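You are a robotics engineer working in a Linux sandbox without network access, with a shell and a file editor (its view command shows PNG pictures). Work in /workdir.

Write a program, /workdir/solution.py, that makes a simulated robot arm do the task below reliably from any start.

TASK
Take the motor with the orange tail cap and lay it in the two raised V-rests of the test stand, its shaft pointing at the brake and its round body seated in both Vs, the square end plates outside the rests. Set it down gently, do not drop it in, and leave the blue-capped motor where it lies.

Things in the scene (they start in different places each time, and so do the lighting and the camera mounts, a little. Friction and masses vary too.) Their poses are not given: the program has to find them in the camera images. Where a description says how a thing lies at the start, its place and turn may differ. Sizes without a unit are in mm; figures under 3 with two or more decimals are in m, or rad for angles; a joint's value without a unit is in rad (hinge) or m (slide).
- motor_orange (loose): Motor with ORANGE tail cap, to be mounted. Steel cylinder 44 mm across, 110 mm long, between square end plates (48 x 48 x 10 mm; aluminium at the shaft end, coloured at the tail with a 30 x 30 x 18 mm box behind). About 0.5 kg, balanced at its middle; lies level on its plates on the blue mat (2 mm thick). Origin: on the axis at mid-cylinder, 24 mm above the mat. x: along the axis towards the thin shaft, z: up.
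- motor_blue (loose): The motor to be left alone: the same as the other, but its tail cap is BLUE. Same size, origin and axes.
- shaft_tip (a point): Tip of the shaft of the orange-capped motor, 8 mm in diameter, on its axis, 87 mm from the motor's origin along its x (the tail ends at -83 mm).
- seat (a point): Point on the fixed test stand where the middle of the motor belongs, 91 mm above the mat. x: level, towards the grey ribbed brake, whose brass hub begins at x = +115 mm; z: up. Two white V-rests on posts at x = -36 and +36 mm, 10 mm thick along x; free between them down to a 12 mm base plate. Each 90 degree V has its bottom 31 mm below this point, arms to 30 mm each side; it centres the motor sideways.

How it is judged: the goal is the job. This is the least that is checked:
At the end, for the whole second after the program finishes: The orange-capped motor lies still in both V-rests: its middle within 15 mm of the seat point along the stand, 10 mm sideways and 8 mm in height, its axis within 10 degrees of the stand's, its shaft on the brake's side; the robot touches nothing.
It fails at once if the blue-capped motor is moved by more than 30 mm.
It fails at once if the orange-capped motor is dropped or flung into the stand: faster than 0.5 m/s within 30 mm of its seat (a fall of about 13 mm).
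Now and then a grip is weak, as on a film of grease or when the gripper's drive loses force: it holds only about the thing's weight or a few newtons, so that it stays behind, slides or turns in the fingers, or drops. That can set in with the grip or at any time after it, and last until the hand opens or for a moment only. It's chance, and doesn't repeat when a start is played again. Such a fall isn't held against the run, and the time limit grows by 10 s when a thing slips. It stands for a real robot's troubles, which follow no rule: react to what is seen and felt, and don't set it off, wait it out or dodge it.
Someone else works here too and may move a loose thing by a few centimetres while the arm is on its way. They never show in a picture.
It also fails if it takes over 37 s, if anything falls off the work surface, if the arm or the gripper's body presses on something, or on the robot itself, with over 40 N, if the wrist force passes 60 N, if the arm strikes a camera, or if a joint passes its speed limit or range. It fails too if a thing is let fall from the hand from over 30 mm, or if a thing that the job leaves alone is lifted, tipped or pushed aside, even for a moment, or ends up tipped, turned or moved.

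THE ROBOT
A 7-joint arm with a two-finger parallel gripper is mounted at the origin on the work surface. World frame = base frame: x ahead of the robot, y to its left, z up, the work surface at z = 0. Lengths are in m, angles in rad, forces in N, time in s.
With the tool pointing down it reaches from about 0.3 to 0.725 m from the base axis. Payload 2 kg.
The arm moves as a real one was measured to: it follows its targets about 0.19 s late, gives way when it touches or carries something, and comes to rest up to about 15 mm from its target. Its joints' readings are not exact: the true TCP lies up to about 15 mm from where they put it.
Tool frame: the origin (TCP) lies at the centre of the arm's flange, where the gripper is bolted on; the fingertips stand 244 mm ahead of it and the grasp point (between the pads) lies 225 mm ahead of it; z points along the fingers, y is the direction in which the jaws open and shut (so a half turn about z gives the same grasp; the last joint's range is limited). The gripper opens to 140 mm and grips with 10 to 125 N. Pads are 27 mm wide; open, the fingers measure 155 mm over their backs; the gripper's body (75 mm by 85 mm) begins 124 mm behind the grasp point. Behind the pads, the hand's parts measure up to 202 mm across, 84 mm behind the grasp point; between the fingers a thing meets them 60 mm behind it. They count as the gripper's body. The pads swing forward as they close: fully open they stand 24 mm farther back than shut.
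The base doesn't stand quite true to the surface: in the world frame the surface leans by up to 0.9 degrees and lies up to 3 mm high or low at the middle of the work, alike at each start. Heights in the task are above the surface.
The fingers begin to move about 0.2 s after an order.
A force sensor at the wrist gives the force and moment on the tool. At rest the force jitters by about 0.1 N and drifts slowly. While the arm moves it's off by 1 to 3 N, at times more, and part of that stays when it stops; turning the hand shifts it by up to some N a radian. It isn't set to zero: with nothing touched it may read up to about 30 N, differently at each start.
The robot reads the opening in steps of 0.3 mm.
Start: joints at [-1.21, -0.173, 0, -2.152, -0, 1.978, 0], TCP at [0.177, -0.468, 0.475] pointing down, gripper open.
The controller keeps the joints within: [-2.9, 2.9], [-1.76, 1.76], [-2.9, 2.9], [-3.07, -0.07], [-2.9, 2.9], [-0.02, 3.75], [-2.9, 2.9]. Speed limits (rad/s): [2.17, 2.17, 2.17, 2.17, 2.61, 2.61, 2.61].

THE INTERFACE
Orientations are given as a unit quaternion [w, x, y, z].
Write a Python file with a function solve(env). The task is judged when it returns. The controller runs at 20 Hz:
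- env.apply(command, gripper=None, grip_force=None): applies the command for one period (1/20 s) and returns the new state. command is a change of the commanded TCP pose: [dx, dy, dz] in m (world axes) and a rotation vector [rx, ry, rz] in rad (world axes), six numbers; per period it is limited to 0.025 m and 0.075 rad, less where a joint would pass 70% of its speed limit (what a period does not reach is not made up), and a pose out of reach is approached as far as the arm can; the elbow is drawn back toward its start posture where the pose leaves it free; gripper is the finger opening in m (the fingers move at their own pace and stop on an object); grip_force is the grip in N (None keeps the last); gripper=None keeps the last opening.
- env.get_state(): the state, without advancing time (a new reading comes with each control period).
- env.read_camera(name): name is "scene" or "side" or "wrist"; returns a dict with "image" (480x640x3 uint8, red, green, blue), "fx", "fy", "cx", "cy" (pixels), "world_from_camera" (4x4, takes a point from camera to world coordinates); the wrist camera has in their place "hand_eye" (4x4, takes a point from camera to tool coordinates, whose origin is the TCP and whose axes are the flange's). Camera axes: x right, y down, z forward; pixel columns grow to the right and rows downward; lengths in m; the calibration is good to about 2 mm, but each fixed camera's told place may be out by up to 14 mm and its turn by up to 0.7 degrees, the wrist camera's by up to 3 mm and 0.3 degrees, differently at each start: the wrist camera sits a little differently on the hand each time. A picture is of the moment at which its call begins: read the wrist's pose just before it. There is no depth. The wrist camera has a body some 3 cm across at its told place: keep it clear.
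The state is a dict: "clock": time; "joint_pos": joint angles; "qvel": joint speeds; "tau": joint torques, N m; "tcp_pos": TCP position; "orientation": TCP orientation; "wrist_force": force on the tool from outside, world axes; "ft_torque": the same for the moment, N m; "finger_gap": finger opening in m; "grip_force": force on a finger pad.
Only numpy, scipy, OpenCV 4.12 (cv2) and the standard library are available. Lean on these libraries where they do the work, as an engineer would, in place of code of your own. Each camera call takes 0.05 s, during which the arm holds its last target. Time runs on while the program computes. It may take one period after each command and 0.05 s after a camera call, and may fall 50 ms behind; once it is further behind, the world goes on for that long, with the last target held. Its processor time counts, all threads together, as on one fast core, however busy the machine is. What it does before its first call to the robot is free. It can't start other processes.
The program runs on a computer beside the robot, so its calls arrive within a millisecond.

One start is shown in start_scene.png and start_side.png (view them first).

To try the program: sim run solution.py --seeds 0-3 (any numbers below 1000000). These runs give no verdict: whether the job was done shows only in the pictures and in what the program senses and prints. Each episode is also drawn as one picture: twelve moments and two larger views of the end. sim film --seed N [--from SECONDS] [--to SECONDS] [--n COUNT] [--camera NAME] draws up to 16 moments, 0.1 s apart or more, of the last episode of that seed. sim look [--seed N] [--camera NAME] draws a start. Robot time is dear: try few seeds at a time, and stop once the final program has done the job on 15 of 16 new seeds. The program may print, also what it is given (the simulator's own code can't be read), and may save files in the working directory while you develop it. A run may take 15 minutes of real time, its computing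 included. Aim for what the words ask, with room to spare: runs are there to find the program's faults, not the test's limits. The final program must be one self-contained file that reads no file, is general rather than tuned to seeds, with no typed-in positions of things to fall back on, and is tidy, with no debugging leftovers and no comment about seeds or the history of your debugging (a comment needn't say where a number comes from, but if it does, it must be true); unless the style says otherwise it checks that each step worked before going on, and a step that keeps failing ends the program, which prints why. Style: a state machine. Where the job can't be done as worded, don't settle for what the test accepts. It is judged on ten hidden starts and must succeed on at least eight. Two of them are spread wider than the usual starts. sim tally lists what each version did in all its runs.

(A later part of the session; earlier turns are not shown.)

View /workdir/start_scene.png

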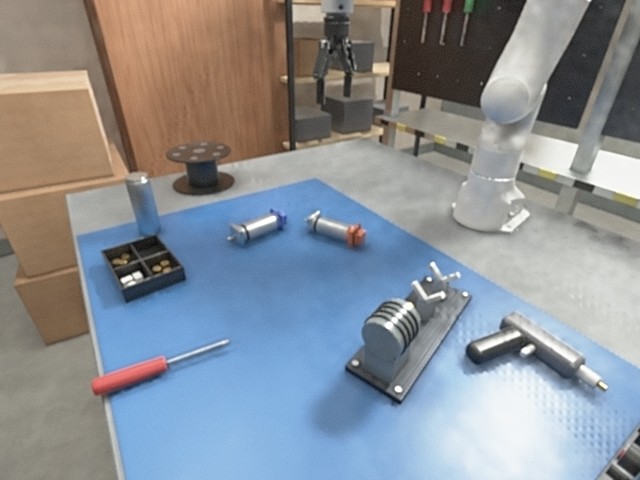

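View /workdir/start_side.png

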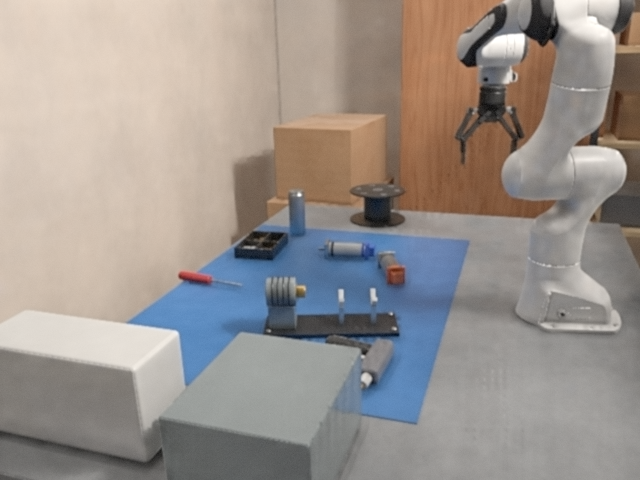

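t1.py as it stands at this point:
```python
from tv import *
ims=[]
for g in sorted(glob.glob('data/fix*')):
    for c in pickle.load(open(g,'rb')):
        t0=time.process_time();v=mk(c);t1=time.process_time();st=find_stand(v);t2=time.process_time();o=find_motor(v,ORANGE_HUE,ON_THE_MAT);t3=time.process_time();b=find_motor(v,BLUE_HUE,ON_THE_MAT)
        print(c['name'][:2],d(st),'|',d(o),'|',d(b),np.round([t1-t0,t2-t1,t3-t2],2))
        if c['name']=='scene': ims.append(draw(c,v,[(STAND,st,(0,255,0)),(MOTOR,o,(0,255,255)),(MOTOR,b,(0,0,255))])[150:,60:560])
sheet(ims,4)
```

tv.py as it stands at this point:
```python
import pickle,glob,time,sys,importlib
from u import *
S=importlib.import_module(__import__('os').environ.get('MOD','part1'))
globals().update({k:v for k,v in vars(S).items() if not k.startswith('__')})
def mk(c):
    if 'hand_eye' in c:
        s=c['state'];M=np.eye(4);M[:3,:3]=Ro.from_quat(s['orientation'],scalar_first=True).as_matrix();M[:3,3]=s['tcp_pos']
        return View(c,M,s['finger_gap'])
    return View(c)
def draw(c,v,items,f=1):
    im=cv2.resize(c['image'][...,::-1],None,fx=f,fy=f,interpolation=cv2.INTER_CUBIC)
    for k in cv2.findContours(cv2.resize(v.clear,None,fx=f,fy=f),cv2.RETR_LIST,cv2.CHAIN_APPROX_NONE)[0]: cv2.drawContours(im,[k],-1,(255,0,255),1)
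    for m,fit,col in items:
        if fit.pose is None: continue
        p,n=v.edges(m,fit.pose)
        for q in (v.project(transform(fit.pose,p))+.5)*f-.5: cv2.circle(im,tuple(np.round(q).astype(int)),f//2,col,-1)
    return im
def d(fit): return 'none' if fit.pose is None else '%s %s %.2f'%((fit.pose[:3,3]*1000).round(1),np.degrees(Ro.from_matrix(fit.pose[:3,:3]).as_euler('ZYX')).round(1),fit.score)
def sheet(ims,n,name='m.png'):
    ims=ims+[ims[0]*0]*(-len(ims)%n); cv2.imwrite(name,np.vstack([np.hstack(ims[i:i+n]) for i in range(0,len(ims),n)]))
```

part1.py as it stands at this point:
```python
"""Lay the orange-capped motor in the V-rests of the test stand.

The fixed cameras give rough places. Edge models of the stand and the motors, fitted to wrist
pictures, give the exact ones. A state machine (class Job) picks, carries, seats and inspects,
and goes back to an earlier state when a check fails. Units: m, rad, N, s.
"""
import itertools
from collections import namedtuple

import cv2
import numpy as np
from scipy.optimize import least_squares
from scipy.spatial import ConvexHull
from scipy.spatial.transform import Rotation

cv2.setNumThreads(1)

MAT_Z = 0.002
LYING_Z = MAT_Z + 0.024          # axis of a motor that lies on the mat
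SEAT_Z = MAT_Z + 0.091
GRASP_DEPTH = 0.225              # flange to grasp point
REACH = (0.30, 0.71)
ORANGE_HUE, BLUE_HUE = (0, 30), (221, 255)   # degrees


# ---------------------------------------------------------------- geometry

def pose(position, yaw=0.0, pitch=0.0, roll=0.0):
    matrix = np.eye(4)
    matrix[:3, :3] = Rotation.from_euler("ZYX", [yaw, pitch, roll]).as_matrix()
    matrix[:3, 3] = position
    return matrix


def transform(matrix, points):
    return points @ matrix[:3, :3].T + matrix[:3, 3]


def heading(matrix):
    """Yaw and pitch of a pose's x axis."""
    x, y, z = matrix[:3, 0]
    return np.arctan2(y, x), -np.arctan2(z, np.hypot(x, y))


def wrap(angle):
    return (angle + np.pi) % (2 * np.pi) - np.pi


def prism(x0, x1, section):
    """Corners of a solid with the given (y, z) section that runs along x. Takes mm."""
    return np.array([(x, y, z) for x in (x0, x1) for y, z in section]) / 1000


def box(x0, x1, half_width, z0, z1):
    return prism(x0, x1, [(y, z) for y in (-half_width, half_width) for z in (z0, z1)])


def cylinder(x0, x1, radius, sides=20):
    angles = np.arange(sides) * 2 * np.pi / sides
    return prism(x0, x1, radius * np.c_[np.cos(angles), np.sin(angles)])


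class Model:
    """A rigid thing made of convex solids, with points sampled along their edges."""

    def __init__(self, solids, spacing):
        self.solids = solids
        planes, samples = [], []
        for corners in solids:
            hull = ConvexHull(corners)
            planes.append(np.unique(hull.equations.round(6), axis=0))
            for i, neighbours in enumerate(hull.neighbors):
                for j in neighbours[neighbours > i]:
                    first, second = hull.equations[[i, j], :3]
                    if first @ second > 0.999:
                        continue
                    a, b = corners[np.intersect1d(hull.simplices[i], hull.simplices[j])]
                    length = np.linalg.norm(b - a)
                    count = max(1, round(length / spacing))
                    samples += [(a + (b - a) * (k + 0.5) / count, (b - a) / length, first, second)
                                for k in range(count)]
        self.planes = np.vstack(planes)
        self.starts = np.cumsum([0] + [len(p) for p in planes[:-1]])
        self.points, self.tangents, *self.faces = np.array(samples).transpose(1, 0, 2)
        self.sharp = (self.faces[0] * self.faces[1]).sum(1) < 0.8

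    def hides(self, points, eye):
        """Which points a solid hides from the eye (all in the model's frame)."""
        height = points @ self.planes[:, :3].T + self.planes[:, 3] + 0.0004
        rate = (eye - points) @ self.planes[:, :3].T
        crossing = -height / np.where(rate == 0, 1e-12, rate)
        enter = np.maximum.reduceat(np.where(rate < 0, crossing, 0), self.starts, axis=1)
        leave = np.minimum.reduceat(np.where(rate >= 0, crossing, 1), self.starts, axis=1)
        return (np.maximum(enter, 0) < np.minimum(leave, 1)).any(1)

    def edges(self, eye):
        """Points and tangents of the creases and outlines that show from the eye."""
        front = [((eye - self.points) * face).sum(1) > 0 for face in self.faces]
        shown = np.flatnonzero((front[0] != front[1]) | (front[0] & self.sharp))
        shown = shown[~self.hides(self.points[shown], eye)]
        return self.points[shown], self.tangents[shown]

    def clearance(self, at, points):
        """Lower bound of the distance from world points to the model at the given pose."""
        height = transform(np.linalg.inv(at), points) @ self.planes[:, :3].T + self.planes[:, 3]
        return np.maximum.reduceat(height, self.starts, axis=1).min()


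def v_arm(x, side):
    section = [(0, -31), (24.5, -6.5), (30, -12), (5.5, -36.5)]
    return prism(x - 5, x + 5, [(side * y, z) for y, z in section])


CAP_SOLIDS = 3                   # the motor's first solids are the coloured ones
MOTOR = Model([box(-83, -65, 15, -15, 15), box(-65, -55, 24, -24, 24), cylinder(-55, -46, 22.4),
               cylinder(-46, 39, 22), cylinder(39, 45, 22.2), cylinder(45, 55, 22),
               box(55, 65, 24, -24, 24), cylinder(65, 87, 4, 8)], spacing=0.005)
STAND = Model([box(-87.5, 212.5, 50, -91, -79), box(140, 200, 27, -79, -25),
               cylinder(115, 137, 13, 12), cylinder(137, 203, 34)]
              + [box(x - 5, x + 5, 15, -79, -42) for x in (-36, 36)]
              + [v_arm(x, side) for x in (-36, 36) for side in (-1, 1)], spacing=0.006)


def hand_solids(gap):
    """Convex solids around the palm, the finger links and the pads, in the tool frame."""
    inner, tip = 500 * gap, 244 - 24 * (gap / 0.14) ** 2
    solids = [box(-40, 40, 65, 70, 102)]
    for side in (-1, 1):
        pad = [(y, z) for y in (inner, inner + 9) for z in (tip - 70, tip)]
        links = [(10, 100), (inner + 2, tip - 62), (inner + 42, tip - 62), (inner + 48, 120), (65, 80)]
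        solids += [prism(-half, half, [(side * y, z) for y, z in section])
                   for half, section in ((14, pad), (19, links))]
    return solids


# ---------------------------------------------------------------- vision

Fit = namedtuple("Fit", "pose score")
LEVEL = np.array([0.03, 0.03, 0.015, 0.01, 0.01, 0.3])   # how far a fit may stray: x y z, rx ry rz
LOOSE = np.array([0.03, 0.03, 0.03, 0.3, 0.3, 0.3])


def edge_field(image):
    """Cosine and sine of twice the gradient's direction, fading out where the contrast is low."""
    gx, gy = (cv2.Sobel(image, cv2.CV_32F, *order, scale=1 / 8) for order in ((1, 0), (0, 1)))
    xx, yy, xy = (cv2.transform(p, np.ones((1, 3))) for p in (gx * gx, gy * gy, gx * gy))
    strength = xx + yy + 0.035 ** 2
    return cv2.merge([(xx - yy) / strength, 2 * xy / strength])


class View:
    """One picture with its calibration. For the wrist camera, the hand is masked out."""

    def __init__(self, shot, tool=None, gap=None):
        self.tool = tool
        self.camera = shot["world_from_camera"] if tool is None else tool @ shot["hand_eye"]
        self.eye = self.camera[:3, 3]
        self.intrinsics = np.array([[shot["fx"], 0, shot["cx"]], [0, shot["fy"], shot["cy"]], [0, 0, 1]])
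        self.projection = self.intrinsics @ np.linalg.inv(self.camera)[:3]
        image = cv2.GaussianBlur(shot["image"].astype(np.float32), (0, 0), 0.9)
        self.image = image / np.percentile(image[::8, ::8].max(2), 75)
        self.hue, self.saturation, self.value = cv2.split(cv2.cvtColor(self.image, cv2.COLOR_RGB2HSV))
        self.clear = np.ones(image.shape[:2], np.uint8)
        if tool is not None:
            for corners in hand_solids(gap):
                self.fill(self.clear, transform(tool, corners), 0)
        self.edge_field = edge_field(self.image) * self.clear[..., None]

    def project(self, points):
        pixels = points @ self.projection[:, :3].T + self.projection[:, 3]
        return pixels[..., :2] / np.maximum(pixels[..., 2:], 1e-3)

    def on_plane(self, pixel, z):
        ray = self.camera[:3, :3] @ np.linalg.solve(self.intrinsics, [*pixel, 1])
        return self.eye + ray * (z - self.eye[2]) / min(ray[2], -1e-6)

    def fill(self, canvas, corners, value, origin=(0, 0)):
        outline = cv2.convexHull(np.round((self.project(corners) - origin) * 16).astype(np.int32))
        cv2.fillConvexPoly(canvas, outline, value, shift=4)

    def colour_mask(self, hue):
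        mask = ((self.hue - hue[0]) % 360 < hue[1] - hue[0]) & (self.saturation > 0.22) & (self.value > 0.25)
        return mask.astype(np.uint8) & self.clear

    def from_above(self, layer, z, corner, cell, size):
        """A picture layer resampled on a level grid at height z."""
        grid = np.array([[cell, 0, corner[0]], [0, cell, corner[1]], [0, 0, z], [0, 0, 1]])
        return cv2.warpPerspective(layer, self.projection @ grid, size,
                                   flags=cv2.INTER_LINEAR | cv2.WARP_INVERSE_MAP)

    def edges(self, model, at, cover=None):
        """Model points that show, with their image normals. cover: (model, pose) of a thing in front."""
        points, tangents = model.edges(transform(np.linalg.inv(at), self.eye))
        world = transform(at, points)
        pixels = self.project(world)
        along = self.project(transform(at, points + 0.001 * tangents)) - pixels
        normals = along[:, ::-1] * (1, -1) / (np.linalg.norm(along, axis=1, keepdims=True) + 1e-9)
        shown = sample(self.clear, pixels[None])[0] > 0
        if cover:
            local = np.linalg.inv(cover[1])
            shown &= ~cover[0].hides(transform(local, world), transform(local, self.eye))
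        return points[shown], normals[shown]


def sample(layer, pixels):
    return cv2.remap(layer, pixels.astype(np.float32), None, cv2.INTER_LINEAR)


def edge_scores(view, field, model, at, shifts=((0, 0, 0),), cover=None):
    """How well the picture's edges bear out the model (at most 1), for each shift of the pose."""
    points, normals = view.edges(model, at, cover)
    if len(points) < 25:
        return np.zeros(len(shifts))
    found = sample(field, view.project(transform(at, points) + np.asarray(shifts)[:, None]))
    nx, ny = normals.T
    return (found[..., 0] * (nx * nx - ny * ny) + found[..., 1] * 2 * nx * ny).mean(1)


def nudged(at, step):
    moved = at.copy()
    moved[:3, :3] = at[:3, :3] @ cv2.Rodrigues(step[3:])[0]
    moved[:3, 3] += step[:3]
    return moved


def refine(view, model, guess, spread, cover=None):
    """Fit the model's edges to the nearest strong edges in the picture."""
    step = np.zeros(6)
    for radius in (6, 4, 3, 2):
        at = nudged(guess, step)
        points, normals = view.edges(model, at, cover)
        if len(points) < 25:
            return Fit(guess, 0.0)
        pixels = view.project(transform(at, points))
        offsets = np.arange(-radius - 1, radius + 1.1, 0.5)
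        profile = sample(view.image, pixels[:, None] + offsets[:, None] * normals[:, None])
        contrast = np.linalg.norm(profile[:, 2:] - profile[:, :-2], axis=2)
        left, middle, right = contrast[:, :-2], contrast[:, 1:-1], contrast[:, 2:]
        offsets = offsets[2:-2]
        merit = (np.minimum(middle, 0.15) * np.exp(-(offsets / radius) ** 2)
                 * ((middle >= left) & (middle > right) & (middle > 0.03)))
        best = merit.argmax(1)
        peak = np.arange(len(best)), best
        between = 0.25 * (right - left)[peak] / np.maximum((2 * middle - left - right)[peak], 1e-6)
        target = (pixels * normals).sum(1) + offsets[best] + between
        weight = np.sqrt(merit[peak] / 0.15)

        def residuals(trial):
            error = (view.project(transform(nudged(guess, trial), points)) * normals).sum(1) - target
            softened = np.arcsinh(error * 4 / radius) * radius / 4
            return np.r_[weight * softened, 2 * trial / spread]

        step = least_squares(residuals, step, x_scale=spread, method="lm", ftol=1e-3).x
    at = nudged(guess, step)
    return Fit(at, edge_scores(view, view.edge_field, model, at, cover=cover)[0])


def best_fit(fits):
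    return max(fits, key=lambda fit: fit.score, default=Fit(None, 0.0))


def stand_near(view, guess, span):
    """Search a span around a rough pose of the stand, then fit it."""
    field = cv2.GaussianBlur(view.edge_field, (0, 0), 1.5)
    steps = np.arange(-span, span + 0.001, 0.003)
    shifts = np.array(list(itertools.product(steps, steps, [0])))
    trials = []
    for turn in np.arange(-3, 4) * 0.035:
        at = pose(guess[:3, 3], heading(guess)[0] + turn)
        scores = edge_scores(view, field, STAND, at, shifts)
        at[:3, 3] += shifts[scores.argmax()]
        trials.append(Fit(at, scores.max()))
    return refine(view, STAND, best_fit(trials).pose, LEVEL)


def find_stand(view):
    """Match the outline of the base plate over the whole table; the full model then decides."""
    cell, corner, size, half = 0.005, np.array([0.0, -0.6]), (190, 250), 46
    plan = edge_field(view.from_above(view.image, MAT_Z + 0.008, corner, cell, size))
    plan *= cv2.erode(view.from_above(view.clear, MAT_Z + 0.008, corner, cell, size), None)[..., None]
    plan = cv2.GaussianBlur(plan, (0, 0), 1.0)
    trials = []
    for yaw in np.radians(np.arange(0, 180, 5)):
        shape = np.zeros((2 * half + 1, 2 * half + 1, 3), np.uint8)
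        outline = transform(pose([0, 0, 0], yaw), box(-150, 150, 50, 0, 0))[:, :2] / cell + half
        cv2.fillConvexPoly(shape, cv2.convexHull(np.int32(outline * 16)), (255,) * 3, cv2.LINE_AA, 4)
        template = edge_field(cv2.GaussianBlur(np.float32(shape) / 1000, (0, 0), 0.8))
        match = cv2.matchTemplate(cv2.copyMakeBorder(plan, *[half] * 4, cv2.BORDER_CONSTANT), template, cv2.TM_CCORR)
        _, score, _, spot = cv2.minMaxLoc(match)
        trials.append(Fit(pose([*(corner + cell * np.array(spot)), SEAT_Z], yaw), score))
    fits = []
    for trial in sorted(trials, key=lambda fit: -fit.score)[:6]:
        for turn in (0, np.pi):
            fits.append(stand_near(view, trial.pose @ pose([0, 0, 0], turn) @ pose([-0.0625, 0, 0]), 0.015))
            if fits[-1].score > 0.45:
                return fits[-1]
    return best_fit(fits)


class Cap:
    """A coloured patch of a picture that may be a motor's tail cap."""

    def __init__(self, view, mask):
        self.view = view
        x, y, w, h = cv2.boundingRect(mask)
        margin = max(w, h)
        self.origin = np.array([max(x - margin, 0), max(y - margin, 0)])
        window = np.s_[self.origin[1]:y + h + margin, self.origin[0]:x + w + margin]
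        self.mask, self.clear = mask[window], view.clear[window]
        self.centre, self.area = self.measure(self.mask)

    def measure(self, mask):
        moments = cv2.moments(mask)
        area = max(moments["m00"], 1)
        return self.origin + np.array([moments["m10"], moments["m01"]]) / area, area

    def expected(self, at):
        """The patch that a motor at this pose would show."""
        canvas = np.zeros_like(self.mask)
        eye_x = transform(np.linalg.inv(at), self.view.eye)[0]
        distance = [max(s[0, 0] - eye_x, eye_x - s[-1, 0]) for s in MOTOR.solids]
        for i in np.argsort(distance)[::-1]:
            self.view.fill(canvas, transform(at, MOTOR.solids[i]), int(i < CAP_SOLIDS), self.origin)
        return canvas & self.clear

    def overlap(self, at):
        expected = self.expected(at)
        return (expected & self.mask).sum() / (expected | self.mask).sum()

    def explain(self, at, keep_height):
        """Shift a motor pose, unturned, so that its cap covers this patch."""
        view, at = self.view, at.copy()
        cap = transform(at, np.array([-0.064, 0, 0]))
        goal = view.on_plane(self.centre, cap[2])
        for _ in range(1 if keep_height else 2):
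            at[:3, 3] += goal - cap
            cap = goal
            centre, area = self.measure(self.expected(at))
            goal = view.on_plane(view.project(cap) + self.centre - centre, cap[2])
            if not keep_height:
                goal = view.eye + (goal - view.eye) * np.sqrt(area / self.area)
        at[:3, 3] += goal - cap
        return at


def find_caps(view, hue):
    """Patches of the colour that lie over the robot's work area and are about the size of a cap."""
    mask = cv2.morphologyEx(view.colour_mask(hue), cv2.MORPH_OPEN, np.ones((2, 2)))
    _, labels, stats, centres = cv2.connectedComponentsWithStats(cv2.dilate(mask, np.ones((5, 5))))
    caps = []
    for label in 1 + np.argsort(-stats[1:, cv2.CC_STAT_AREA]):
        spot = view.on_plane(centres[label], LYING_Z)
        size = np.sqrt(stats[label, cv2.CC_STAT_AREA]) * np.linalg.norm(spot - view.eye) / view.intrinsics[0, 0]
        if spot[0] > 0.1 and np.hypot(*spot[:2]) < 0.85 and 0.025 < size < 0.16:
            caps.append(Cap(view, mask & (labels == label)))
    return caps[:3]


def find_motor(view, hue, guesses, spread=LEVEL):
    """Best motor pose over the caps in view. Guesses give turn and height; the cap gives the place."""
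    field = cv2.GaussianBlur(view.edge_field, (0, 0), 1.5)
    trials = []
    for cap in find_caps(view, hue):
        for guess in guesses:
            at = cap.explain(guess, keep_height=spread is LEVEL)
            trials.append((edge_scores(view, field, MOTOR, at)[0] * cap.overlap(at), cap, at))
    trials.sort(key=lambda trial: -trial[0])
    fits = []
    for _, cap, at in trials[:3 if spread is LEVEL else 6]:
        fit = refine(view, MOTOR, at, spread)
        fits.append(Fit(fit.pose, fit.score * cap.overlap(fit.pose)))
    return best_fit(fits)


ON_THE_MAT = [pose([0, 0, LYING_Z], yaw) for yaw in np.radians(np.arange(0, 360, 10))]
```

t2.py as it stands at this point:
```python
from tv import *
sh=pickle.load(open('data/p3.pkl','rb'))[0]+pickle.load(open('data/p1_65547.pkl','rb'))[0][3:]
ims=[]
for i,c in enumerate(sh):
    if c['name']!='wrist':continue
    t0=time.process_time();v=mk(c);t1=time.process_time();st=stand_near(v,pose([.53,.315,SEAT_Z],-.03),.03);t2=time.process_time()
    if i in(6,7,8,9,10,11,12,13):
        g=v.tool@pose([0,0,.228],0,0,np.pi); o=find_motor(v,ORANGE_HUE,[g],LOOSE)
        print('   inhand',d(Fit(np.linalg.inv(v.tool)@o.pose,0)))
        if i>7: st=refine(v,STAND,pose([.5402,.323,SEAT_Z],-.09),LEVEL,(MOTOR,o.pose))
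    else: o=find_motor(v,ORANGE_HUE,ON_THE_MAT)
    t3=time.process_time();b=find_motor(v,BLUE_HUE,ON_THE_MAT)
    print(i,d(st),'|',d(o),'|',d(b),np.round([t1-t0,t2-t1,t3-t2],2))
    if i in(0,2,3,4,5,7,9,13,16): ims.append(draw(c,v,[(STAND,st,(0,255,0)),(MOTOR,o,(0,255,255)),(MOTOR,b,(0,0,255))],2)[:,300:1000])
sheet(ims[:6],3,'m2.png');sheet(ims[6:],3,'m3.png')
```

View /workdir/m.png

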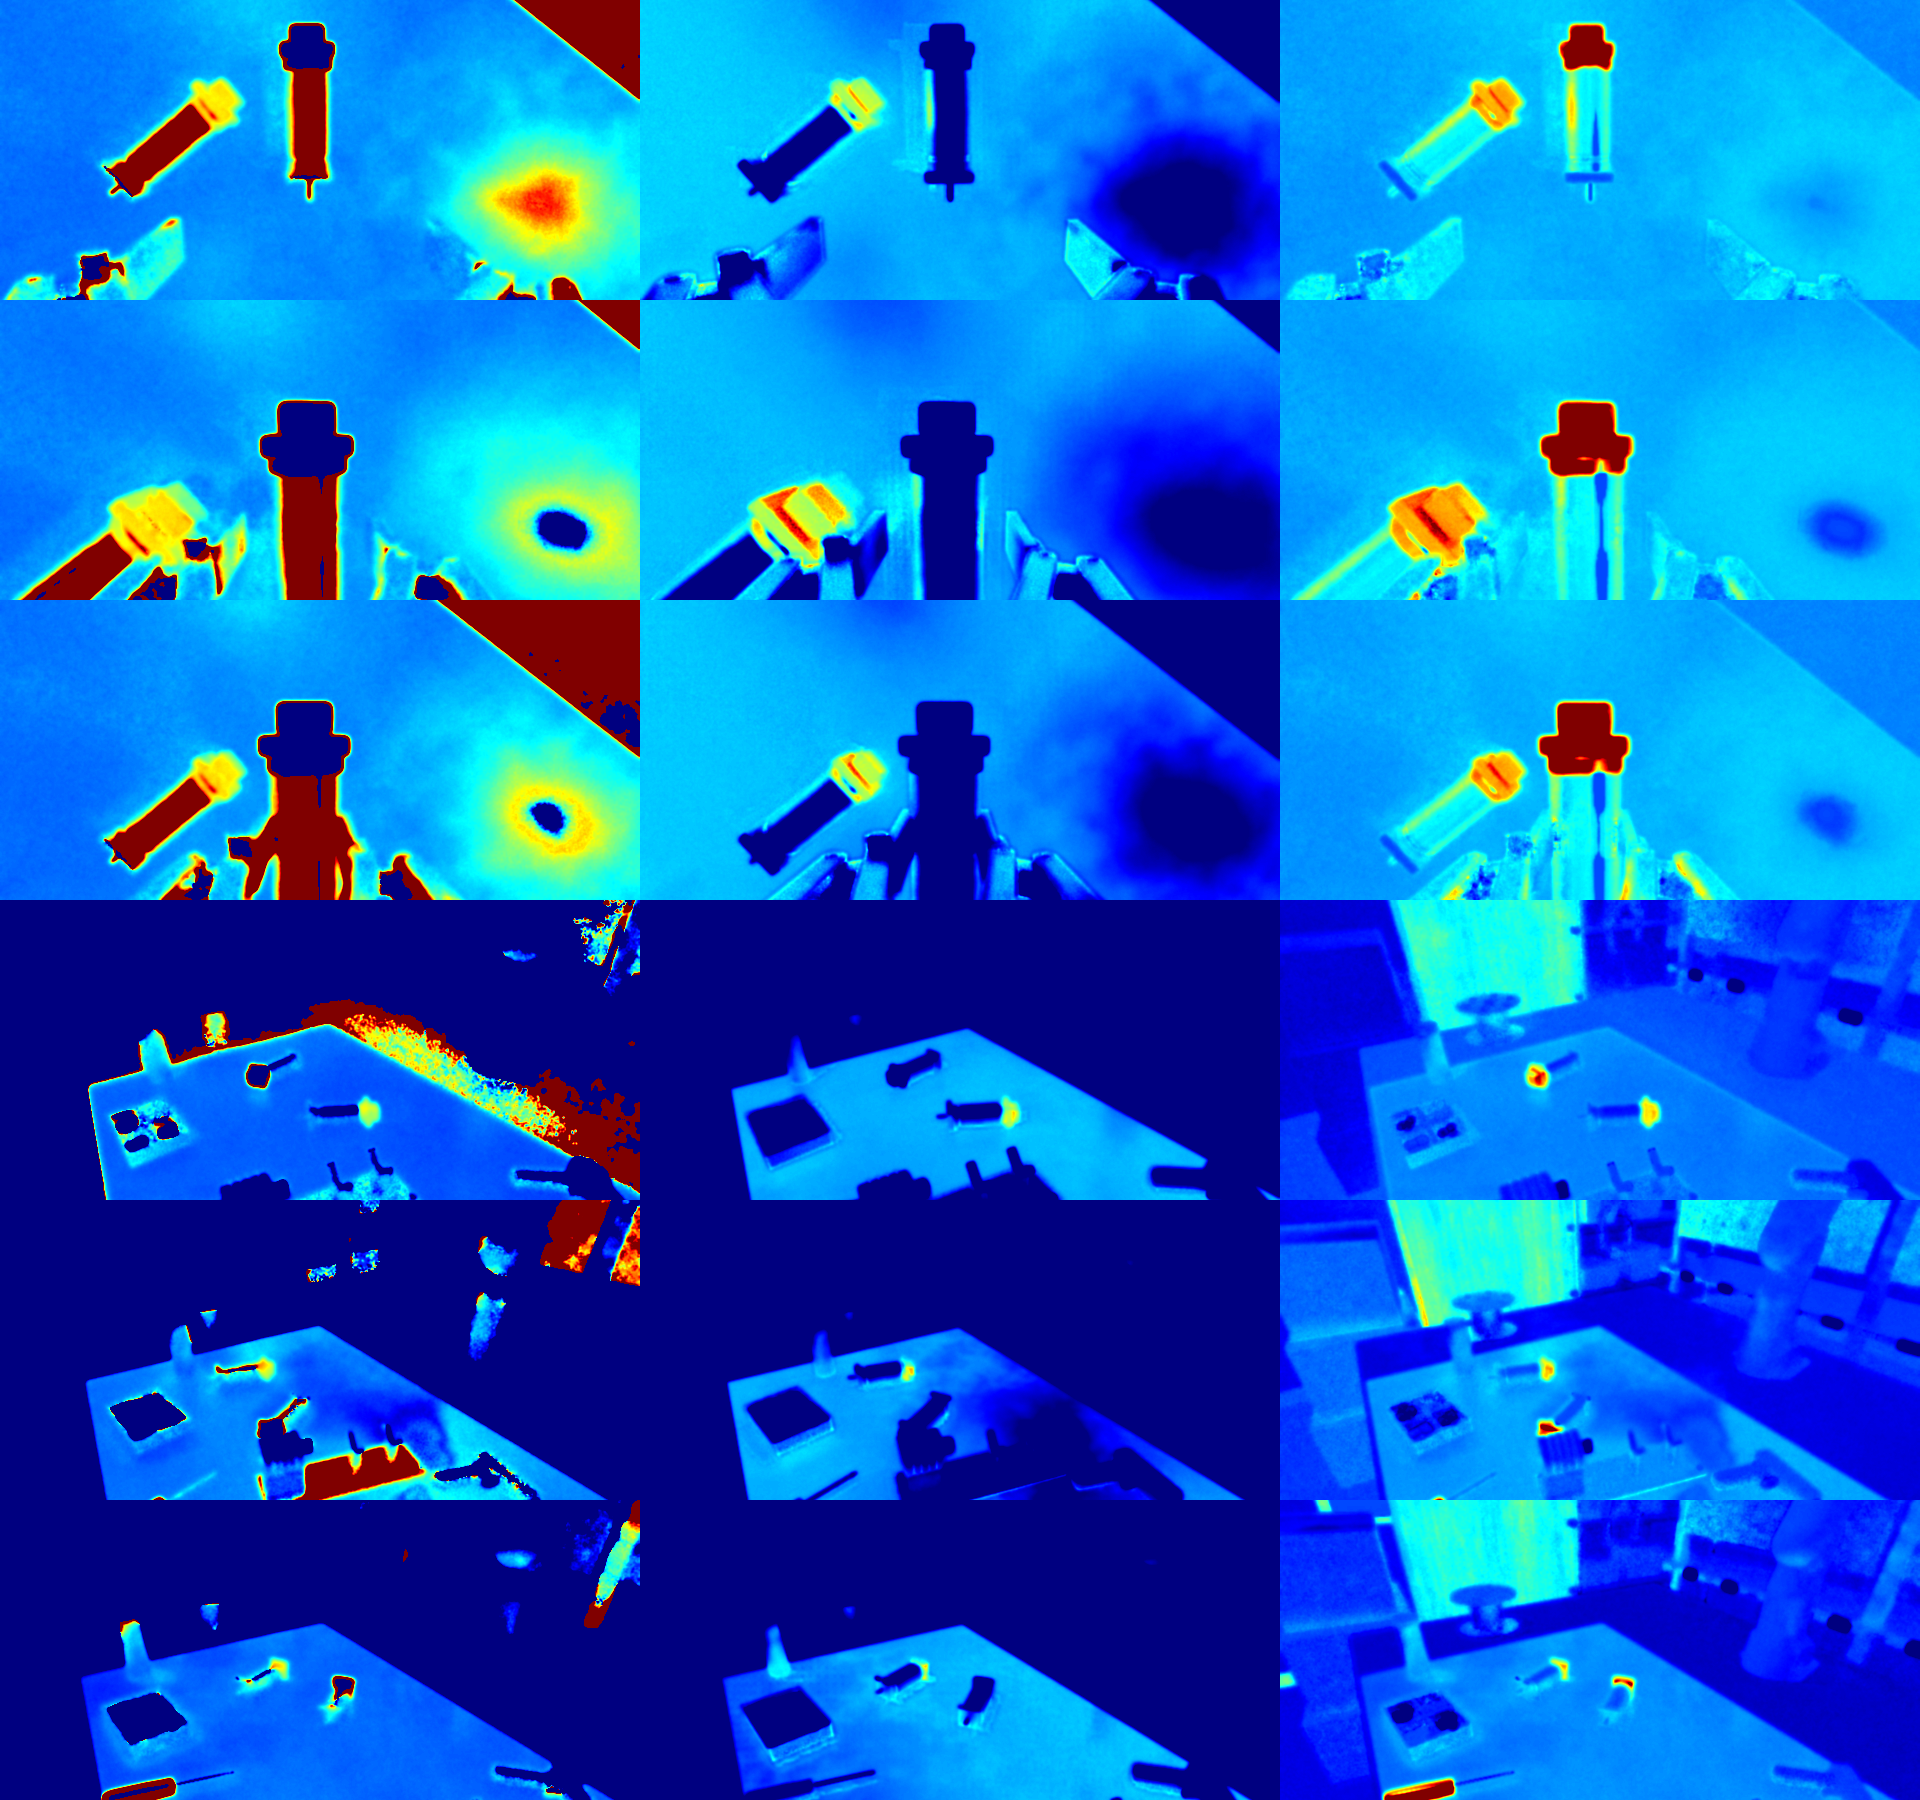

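```bash
cd /workdir; python3 - <<'E'
s=open('part1.py').read()
s=s.replace("solids = [box(-40, 40, 65, 70, 102)]","solids = [box(-38, 38, 45, 55, 66), box(-19, 19, 45, 66, 92)]")
s=s.replace('''    def colour_mask(self, hue):
        mask = ((self.hue - hue[0]) % 360 < hue[1] - hue[0]) & (self.saturation > 0.22) & (self.value > 0.25)
        return mask.astype(np.uint8) & self.clear
''','''    def colour_mask(self, colour):
        hue, saturation, value = cv2.split(cv2.cvtColor(self.image, cv2.COLOR_RGB2HSV))
        magenta = cv2.transform(self.image, np.array([[1.0, -2, 1]])) / (value + 0.05)
        return self.clear & ((hue > colour.hue[0]) & (hue < colour.hue[1])
                             & (saturation > colour.saturation) & (magenta > colour.magenta))
''')
s=s.replace("        self.hue, self.saturation, self.value = cv2.split(cv2.cvtColor(self.image, cv2.COLOR_RGB2HSV))\n","")
a=s.index("ORANGE_HUE, BLUE_HUE");b=s.index("\n",a)
s=s[:a]+'''
Colour = namedtuple("Colour", "hue saturation magenta")   # range in degrees, and two lower limits
ORANGE, BLUE = Colour((0, 30), 0.22, 0.06), Colour((219, 250), 0.42, 0.12)'''+s[b:]
s=s.replace("(view, hue","(view, colour").replace("colour_mask(hue)","colour_mask(colour)")
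s=s.replace("< 0.85 and 0.025 < size","< 0.82 and 0.018 < size")
a=s.index("        _, score, _, spot = cv2.minMaxLoc(match)");b=s.index("class Cap")
s=s[:a]+'''        _, score, _, spot = cv2.minMaxLoc(match, in_reach)
        plates.append(Fit(pose([*(corner + cell * np.array(spot)), SEAT_Z], yaw), score))
    field = cv2.GaussianBlur(view.edge_field, (0, 0), 1.5)
    slides = np.array(list(itertools.product(np.arange(-0.15, 0.03, 0.004), np.arange(-3, 4) * 0.004, [0])))
    trials = []
    for plate in ranked(plates)[:8]:
        for turn in (0, np.pi):
            at = plate.pose @ pose([0, 0, 0], turn)
            trials.append(best_shift(view, field, STAND, at, slides @ at[:3, :3].T))
    return best_fit(stand_near(view, trial.pose, 0.009) for trial in ranked(trials)[:2])


'''+s[b:]
s=s.replace('''    trials = []
    for yaw in np.radians(np.arange(0, 180, 5)):''','''    x, y = np.meshgrid(*(start + cell * np.arange(count) for start, count in zip(corner, size)))
    in_reach = np.uint8(abs(np.hypot(x, y) - np.mean(REACH) - 0.04) < 0.26)
    plates = []
    for yaw in np.radians(np.arange(0, 180, 5)):''')
s=s.replace('''def best_fit(fits):''','''def ranked(fits):
    return sorted(fits, key=lambda fit: -fit.score)


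def best_shift(view, field, model, at, shifts):
    scores = edge_scores(view, field, model, at, shifts)
    return Fit(pose(shifts[scores.argmax()]) @ at, scores.max())


def best_fit(fits):''')
a=s.index("    trials = []\n    for turn in np.arange(-3, 4)");b=s.index("    return refine(view, STAND")
s=s[:a]+'''    trials = [best_shift(view, field, STAND, pose(guess[:3, 3], heading(guess)[0] + turn), shifts)
              for turn in np.arange(-3, 4) * 0.035]
'''+s[b:]
s=s.replace('''    for _, cap, at in trials[:3 if spread is LEVEL else 6]:
        fit = refine(view, MOTOR, at, spread)
''','''    for _, cap, at in trials[:3 if spread is LEVEL else 6]:
        shifts = JIGGLES * np.linalg.norm(at[:3, 3] - view.eye) / view.intrinsics[0, 0]
        start = best_fit(best_shift(view, field, MOTOR, at @ pose([-0.06, 0, 0], turn) @ pose([0.06, 0, 0]), shifts)
                         for turn in np.arange(-2, 3) * 0.04)
        fit = refine(view, MOTOR, start.pose, spread)
''')
s=s.replace('''

def edge_field''','''
JIGGLES = np.array(list(itertools.product((-2, 0, 2), (-2, 0, 2), (-7, 0, 7))))   # in pixels' worth


def edge_field''',1)
open('part1.py','w').write(s)
E
sed -i 's/_HUE//g' t1.py t2.py
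OPENBLAS_NUM_THREADS=1 python3 t1.py | grep ^sc;OPENBLAS_NUM_THREADS=1 python3 t2.py
```

View /workdir/m2.png

```text
sc [591.8 180.5  88.6] [-7.1  0.8  0.4] 0.63 | [ 507.6 -281.    19.1] [-162.6    0.1    0. ] 0.28 | [492.5 -16.8  13.5] [-28.7  -0.    0. ] 0.21 [0.02 0.63 0.15]
sc [508.1 147.8  88.1] [-12.8   0.3   0.2] 0.53 | [662.2  56.6  26.4] [71.2  0.1  0.1] 0.13 | [ 586.9 -293.4   16.8] [-13.5  -0.1   0. ] 0.20 [0.02 0.5  0.14]
sc [528.3 336.7  81.3] [-13.3   0.4   0.5] 0.53 | [470.4 -40.5  17.2] [39.7  0.   0. ] 0.12 | [ 564.7 -213.4   15.1] [22.9 -0.  -0. ] 0.23 [0.01 0.47 0.11]
sc [608.6 309.6  97.5] [-14.2   0.6   0.4] 0.62 | [ 550.6 -264.5   29.6] [ 2.9  0.1 -0. ] 0.15 | [563.7 -19.   24.3] [-39.   -0.1   0. ] 0.20 [0.02 0.44 0.1 ]
sc [647.1 125.2  85.5] [11.8 -0.3  0.2] 0.51 | [ 498.3 -121.8   21.4] [-122.3   -0.     0. ] 0.41 | [ 452.6 -274.9   12. ] [-23.9  -0.1  -0. ] 0.11 [0.01 0.43 0.11]
sc [490.4 183.5  86.8] [-9.7 -0.   0.3] 0.53 | [ 479.2 -286.6   27.2] [-121.1   -0.1    0. ] 0.31 | [561.2 -51.7  34.7] [-5.1 -0.   0. ] 0.14 [0.02 0.46 0.11]
sc [525.  314.   94.5] [-1.   0.1  0.2] 0.26 | [634.2  70.5  23. ] [-79.3  -0.    0. ] 0.33 | [ 571.9 -278.7   15.2] [11.1 -0.1 -0. ] 0.16 [0.02 0.51 0.1 ]
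sc [ 579.9 -114.9   92.3] [81.6 -0.1 -0. ] 0.15 | [609.9 -93.3  16.9] [-97.4   0.   -0. ] 0.32 | [ 534.1 -221.9   21.5] [23.1 -0.1 -0. ] 0.03 [0.01 0.43 0.11]
sc [577.7 268.9  80.6] [18.   0.  -0.1] 0.50 | [ 518.4 -191.6   23.5] [-91.4  -0.1  -0. ] 0.31 | [522.2 -56.8   7.9] [12.9 -0.3  0. ] 0.10 [0.02 0.51 0.17]
sc [529.5 321.1  92.7] [-4.3  0.2  0.3] 0.57 | [ 443.8 -143.    29.2] [34.   0.2 -0. ] 0.14 | [ 537.5 -251.5   20.7] [-18.5  -0.   -0. ] 0.21 [0.02 0.46 0.13]
sc [551.7 159.   79.2] [-11.9  -0.1   0.4] 0.56 | [ 703.2 -117.5   23.4] [-120.6   -0.1    0. ] 0.34 | [ 572.9 -233.4   22. ] [17.3 -0.1  0. ] 0.12 [0.02 0.52 0.12]
sc [612.5 153.3  95.2] [-11.    0.2   0.4] 0.56 | [ 593.1 -315.2   28.6] [45.9  0.2 -0. ] 0.06 | [541.8 -94.3  20.5] [-13.4   0.    0. ] 0.16 [0.02 0.48 0.14]
sc [452.6 298.3  82.3] [15.5  0.2  0.4] 0.50 | [668.1 -76.5  17.7] [101.4  -0.1   0. ] 0.10 | [ 525.9 -243.1   17.4] [-40.2   0.   -0. ] 0.11 [0.02 0.43 0.11]
sc [557.4 218.5  80.3] [-11.6   0.2   0.2] 0.61 | [ 590.4 -196.5   10.4] [-54.4   0.1   0. ] 0.27 | [553.1   9.4  13.3] [-8.4 -0.1 -0. ] 0.23 [0.02 0.47 0.14]
sc [553.4 150.3  88.8] [-1.7 -0.   0.2] 0.56 | [450.2 -16.1  22.8] [69.3  0.1  0. ] 0.14 | [ 575.8 -303.1   17.3] [-4.2 -0.1  0. ] 0.14 [0.02 0.55 0.14]
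sc [522.3 261.   82.1] [5.6 0.3 0.4] 0.60 | [ 516.9 -233.5   25.4] [-93.1  -0.   -0. ] 0.40 | [509.3 -56.7  27.2] [14.8  0.  -0. ] 0.16 [0.02 0.56 0.15]
sc [431.4 369.7  87.6] [-6.   0.3  0.4] 0.60 | [ 485.7 -164.8   18.4] [-92.8   0.1  -0. ] 0.40 | [502.7  15.5  27.7] [ 8.8 -0.1  0. ] 0.18 [0.01 0.54 0.1 ]
sc [482.5 120.8  69.2] [-3.1  0.3  0.3] 0.56 | [597.4 -72.3  32.3] [75.1 -0.   0. ] 0.06 | [437.8 -25.6  10.6] [12.2 -0.1 -0. ] 0.18 [0.02 0.48 0.11]
sc [480.1 350.8  89.2] [-12.1   0.7   0.4] 0.53 | [591.3 -25.2  26. ] [68.1  0.1  0. ] 0.13 | [ 485.7 -197.2   31. ] [13.9 -0.  -0. ] 0.14 [0.02 0.44 0.11]
sc [487.8 323.9  83.4] [12.2 -0.  -0.1] 0.41 | [641.7  -3.8  19.5] [-25.5  -0.    0. ] 0.19 | [ 526.1 -249.2   27.2] [-1.6 -0.2 -0. ] 0.06 [0.01 0.42 0.11]
0 [540.  322.7  93.2] [-5.1 -0.1 -0.1] 0.62 | none | none [0.02 0.12 0.01]
1 [539.  322.8  85.6] [-5.2 -0.2  0.6] 0.59 | none | none [0.02 0.11 0.01]
2 [538.2 322.9 100.3] [-4.9 -0.1 -0.2] 0.67 | none | [392.3 481.5  24.4] [-64.2  -0.   -0. ] 0.00 [0.02 0.11 0.01]
3 [500. 285.  93.] [-7.7  0.   0. ] 0.00 | [ 438.5 -150.2   20.8] [33.6 -0.  -0.1] 0.44 | [ 537.1 -252.6   24.1] [-19.9  -0.   -0. ] 0.33 [0.01 0.01 0.1 ]
4 [500. 285.  93.] [-7.7  0.   0. ] 0.00 | [ 437.8 -147.7   21.9] [33.7 -0.1 -0.1] 0.56 | [ 538.2 -246.2   23.5] [-14.7  -0.   -0. ] 0.33 [0.02 0.01 0.12]
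5 [500. 285.  93.] [-7.7  0.   0. ] 0.00 | [ 437.8 -145.9   22.2] [33.9 -0.1 -0. ] 0.61 | [ 537.9 -244.6   20.2] [-15.4  -0.    0. ] 0.28 [0.02 0.01 0.11]
   inhand [  6.   -1.7 237.3] [   0.     3.1 -179.9] 0.00
6 [500. 285.  93.] [-7.7  0.   0. ] 0.00 | [ 439.8 -147.6   22.2] [33.5 -2.3  0.2] 0.64 | [ 536.1 -247.7   25.3] [-18.5  -0.1   0. ] 0.34 [0.01 0.01 0.03]
   inhand [  6.1  -1.2 237.5] [ -0.    2.2 178.4] 0.00
7 [495.7 291.3  95.4] [-6.8  0.   0. ] 0.02 | [ 445.  -146.4  162.2] [33.6 -2.4 -1.9] 0.67 | [ 537.1 -253.1   22.9] [-18.6  -0.1  -0. ] 0.33 [0.02 0.03 0.04]
   inhand [  5.2  -1.2 235.7] [ -0.    2.2 178.7] 0.00
8 [538.2 324.1  88.4] [-4.9 -0.1  0.5] 0.71 | [584.3 211.  164.8] [-4.5 -2.3 -0.3] 0.67 | none [0.02 0.08 0.06]
   inhand [  5.1  -0.8 235.7] [  0.2   0.7 179. ] 0.00
9 [536.5 324.1  98.8] [-4.5  0.   0. ] 0.69 | [536.8 313.8 127.1] [-4.9  0.6 -1.2] 0.58 | none [0.02 0.08 0.05]
   inhand [  5.1  -0.8 235.7] [  0.2   0.8 178.5] 0.00
10 [542.7 324.2  92.9] [-5.  -0.   0.1] 0.44 | [543.6 321.2  97.9] [-4.6 -0.3 -1.6] 0.66 | none [0.02 0.07 0.05]
   inhand [  5.1  -0.7 235.5] [  0.2   0.5 177.4] 0.00
11 [542.9 324.1  92.3] [-5.   0.   0.1] 0.44 | [545.1 323.   95.6] [-4.9 -0.4 -2.6] 0.65 | none [0.02 0.06 0.07]
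   inhand [  4.   -9.6 207.3] [ -0.4   0.9 179.2] 0.00
12 [542.7 324.7  92.6] [-5.   0.   0.1] 0.52 | [544.5 323.8  97.1] [-5.  -0.3 -1.4] 0.64 | none [0.01 0.06 0.04]
   inhand [ -3.3  -6.7 323.8] [ -0.    0.8 178.3] 0.00
13 [538.2 323.4  98.4] [-5.  -0.1 -0. ] 0.68 | [547.1 323.2 115. ] [-5.4 -2.2 -1.8] 0.45 | none [0.02 0.12 0.08]
16 [500. 285.  93.] [-7.7  0.   0. ] 0.00 | [ 437.7 -151.8   20.6] [33.3 -0.  -0.1] 0.46 | [ 535.9 -254.8   22.6] [-19.4  -0.1  -0.1] 0.37 [0.01 0.01 0.12]
17 [500. 285.  93.] [-7.7  0.   0. ] 0.00 | [ 437.2 -149.6   21.4] [33.5  0.1 -0. ] 0.46 | [ 536.  -251.7   23.1] [-19.3  -0.1  -0. ] 0.40 [0.02 0.01 0.12]
18 [540.7 321.3  90.2] [-4.9  0.1  0.1] 0.66 | [ 441.7 -150.8   19.8] [33.1 -0.  -0.1] 0.41 | [ 538.3 -248.4   29.2] [-20.1  -0.1  -0. ] 0.24 [0.01 0.05 0.11]
19 [538.7 322.6  90.8] [-5.   0.1  0.1] 0.61 | [ 443.8 -136.1   19.1] [25.6 -0.   0. ] 0.03 | none [0.02 0.05 0.11]
```

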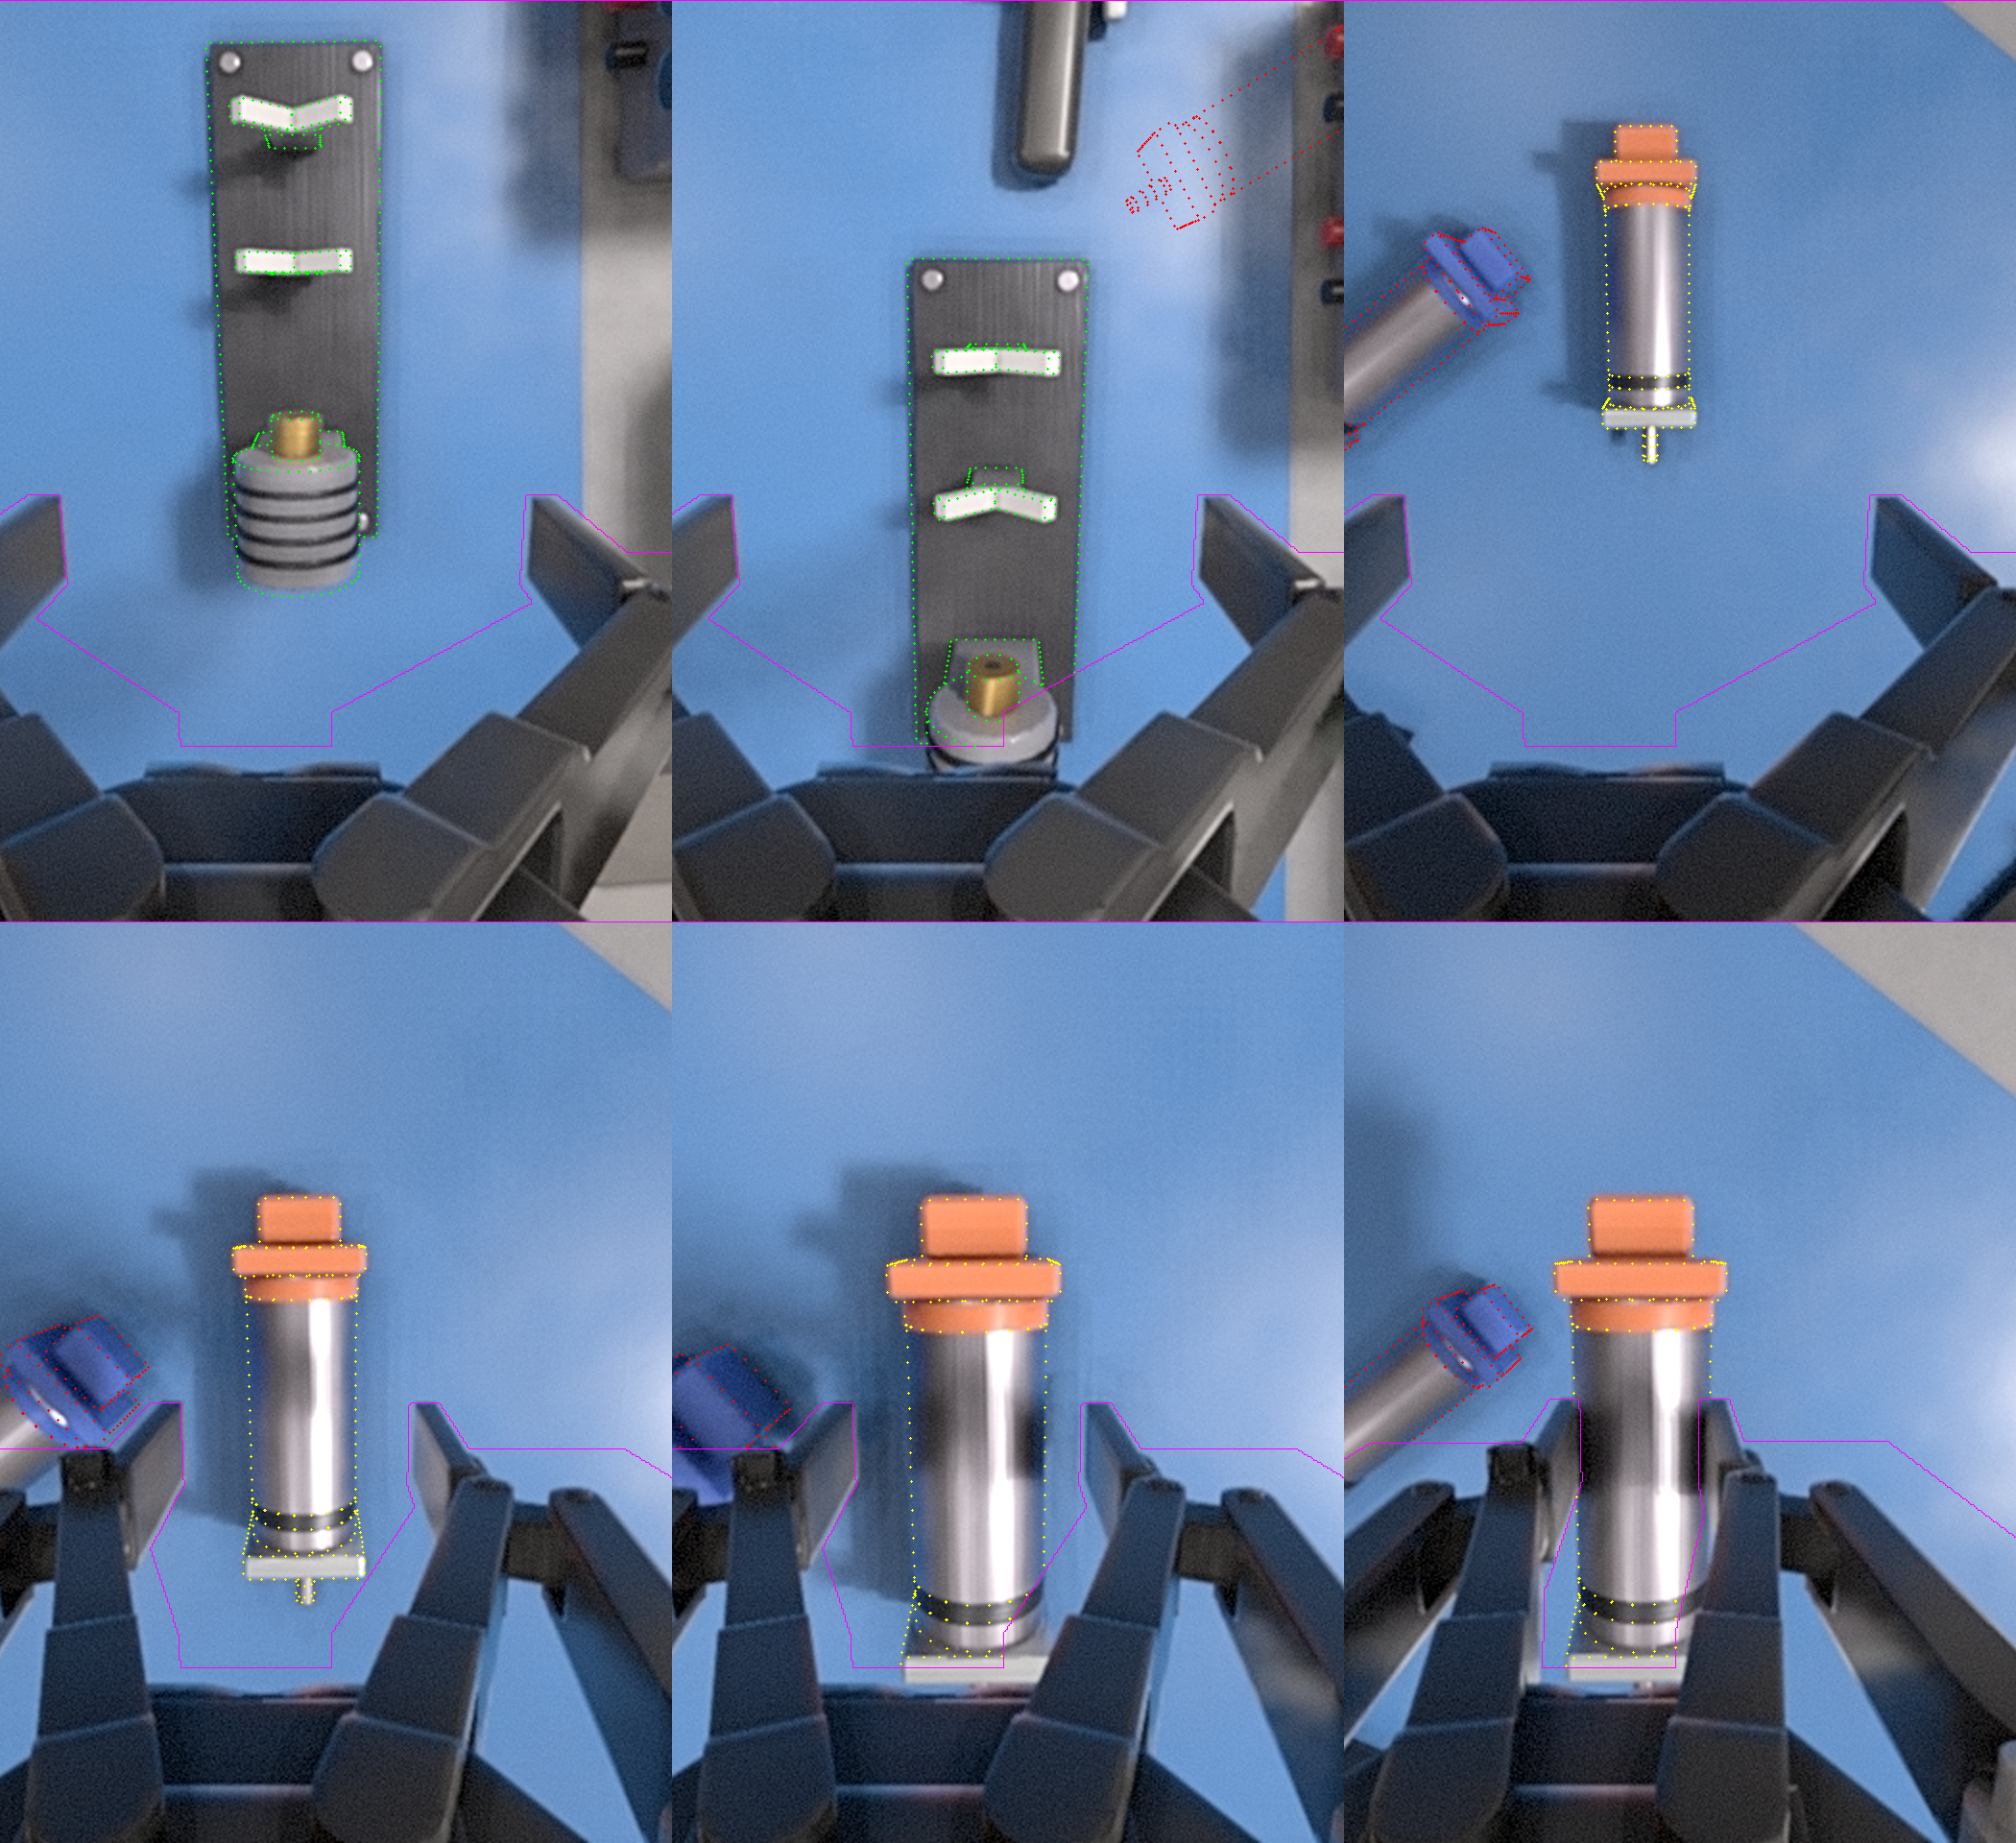

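```bash
cd /workdir; cat > t4.py <<'E'
from tv import *
sh=pickle.load(open('data/p1_65547.pkl','rb'))[0]
def edge(c,pts,horiz):
    im=cv2.GaussianBlur(c['image'].astype(np.float32),(0,0),1); f=im[...,2]-im[...,0]
    if not horiz: f=f.T
    (a0,b0),(a1,b1)=pts; out=[]
    for a in range(a0,a1,3):
        b=int(b0+(b1-b0)*(a-a0)/(a1-a0)); g=np.abs(np.diff(f[b-9:b+10,a]))**3; out.append((a,b-8.5+(g*np.arange(18)).sum()/g.sum()))
    o=np.array(out); o=o if horiz else o[:,::-1]
    for k in (0,-.02,-.04,-.06,-.08,-.1):
        K=np.array([[c['fx'],0,c['cx']],[0,c['fy'],c['cy']],[0,0,1]])
        p=cv2.undistortPoints(o[:,None],K,np.array([k,0,0,0]),P=K)[:,0]; p-=p.mean(0); print(k,(np.linalg.svd(p)[1][1]/len(p)**.5).round(3),end=' | ')
    print()
edge(sh[3],((40,22),(630,23)),True)
edge(sh[3],((30,31),(280,67)),False)
edge(sh[5],((10,602),(300,552)),False)
E
python3 t4.py
```

```text
0 0.065 | -0.02 0.968 | -0.04 2.06 | -0.06 3.383 | -0.08 5.033 | -0.1 7.182 | 
0 0.028 | -0.02 0.199 | -0.04 0.449 | -0.06 0.765 | -0.08 1.177 | -0.1 1.741 | 
0 1.124 | -0.02 1.216 | -0.04 1.391 | -0.06 1.677 | -0.08 2.115 | -0.1 2.777 |
```

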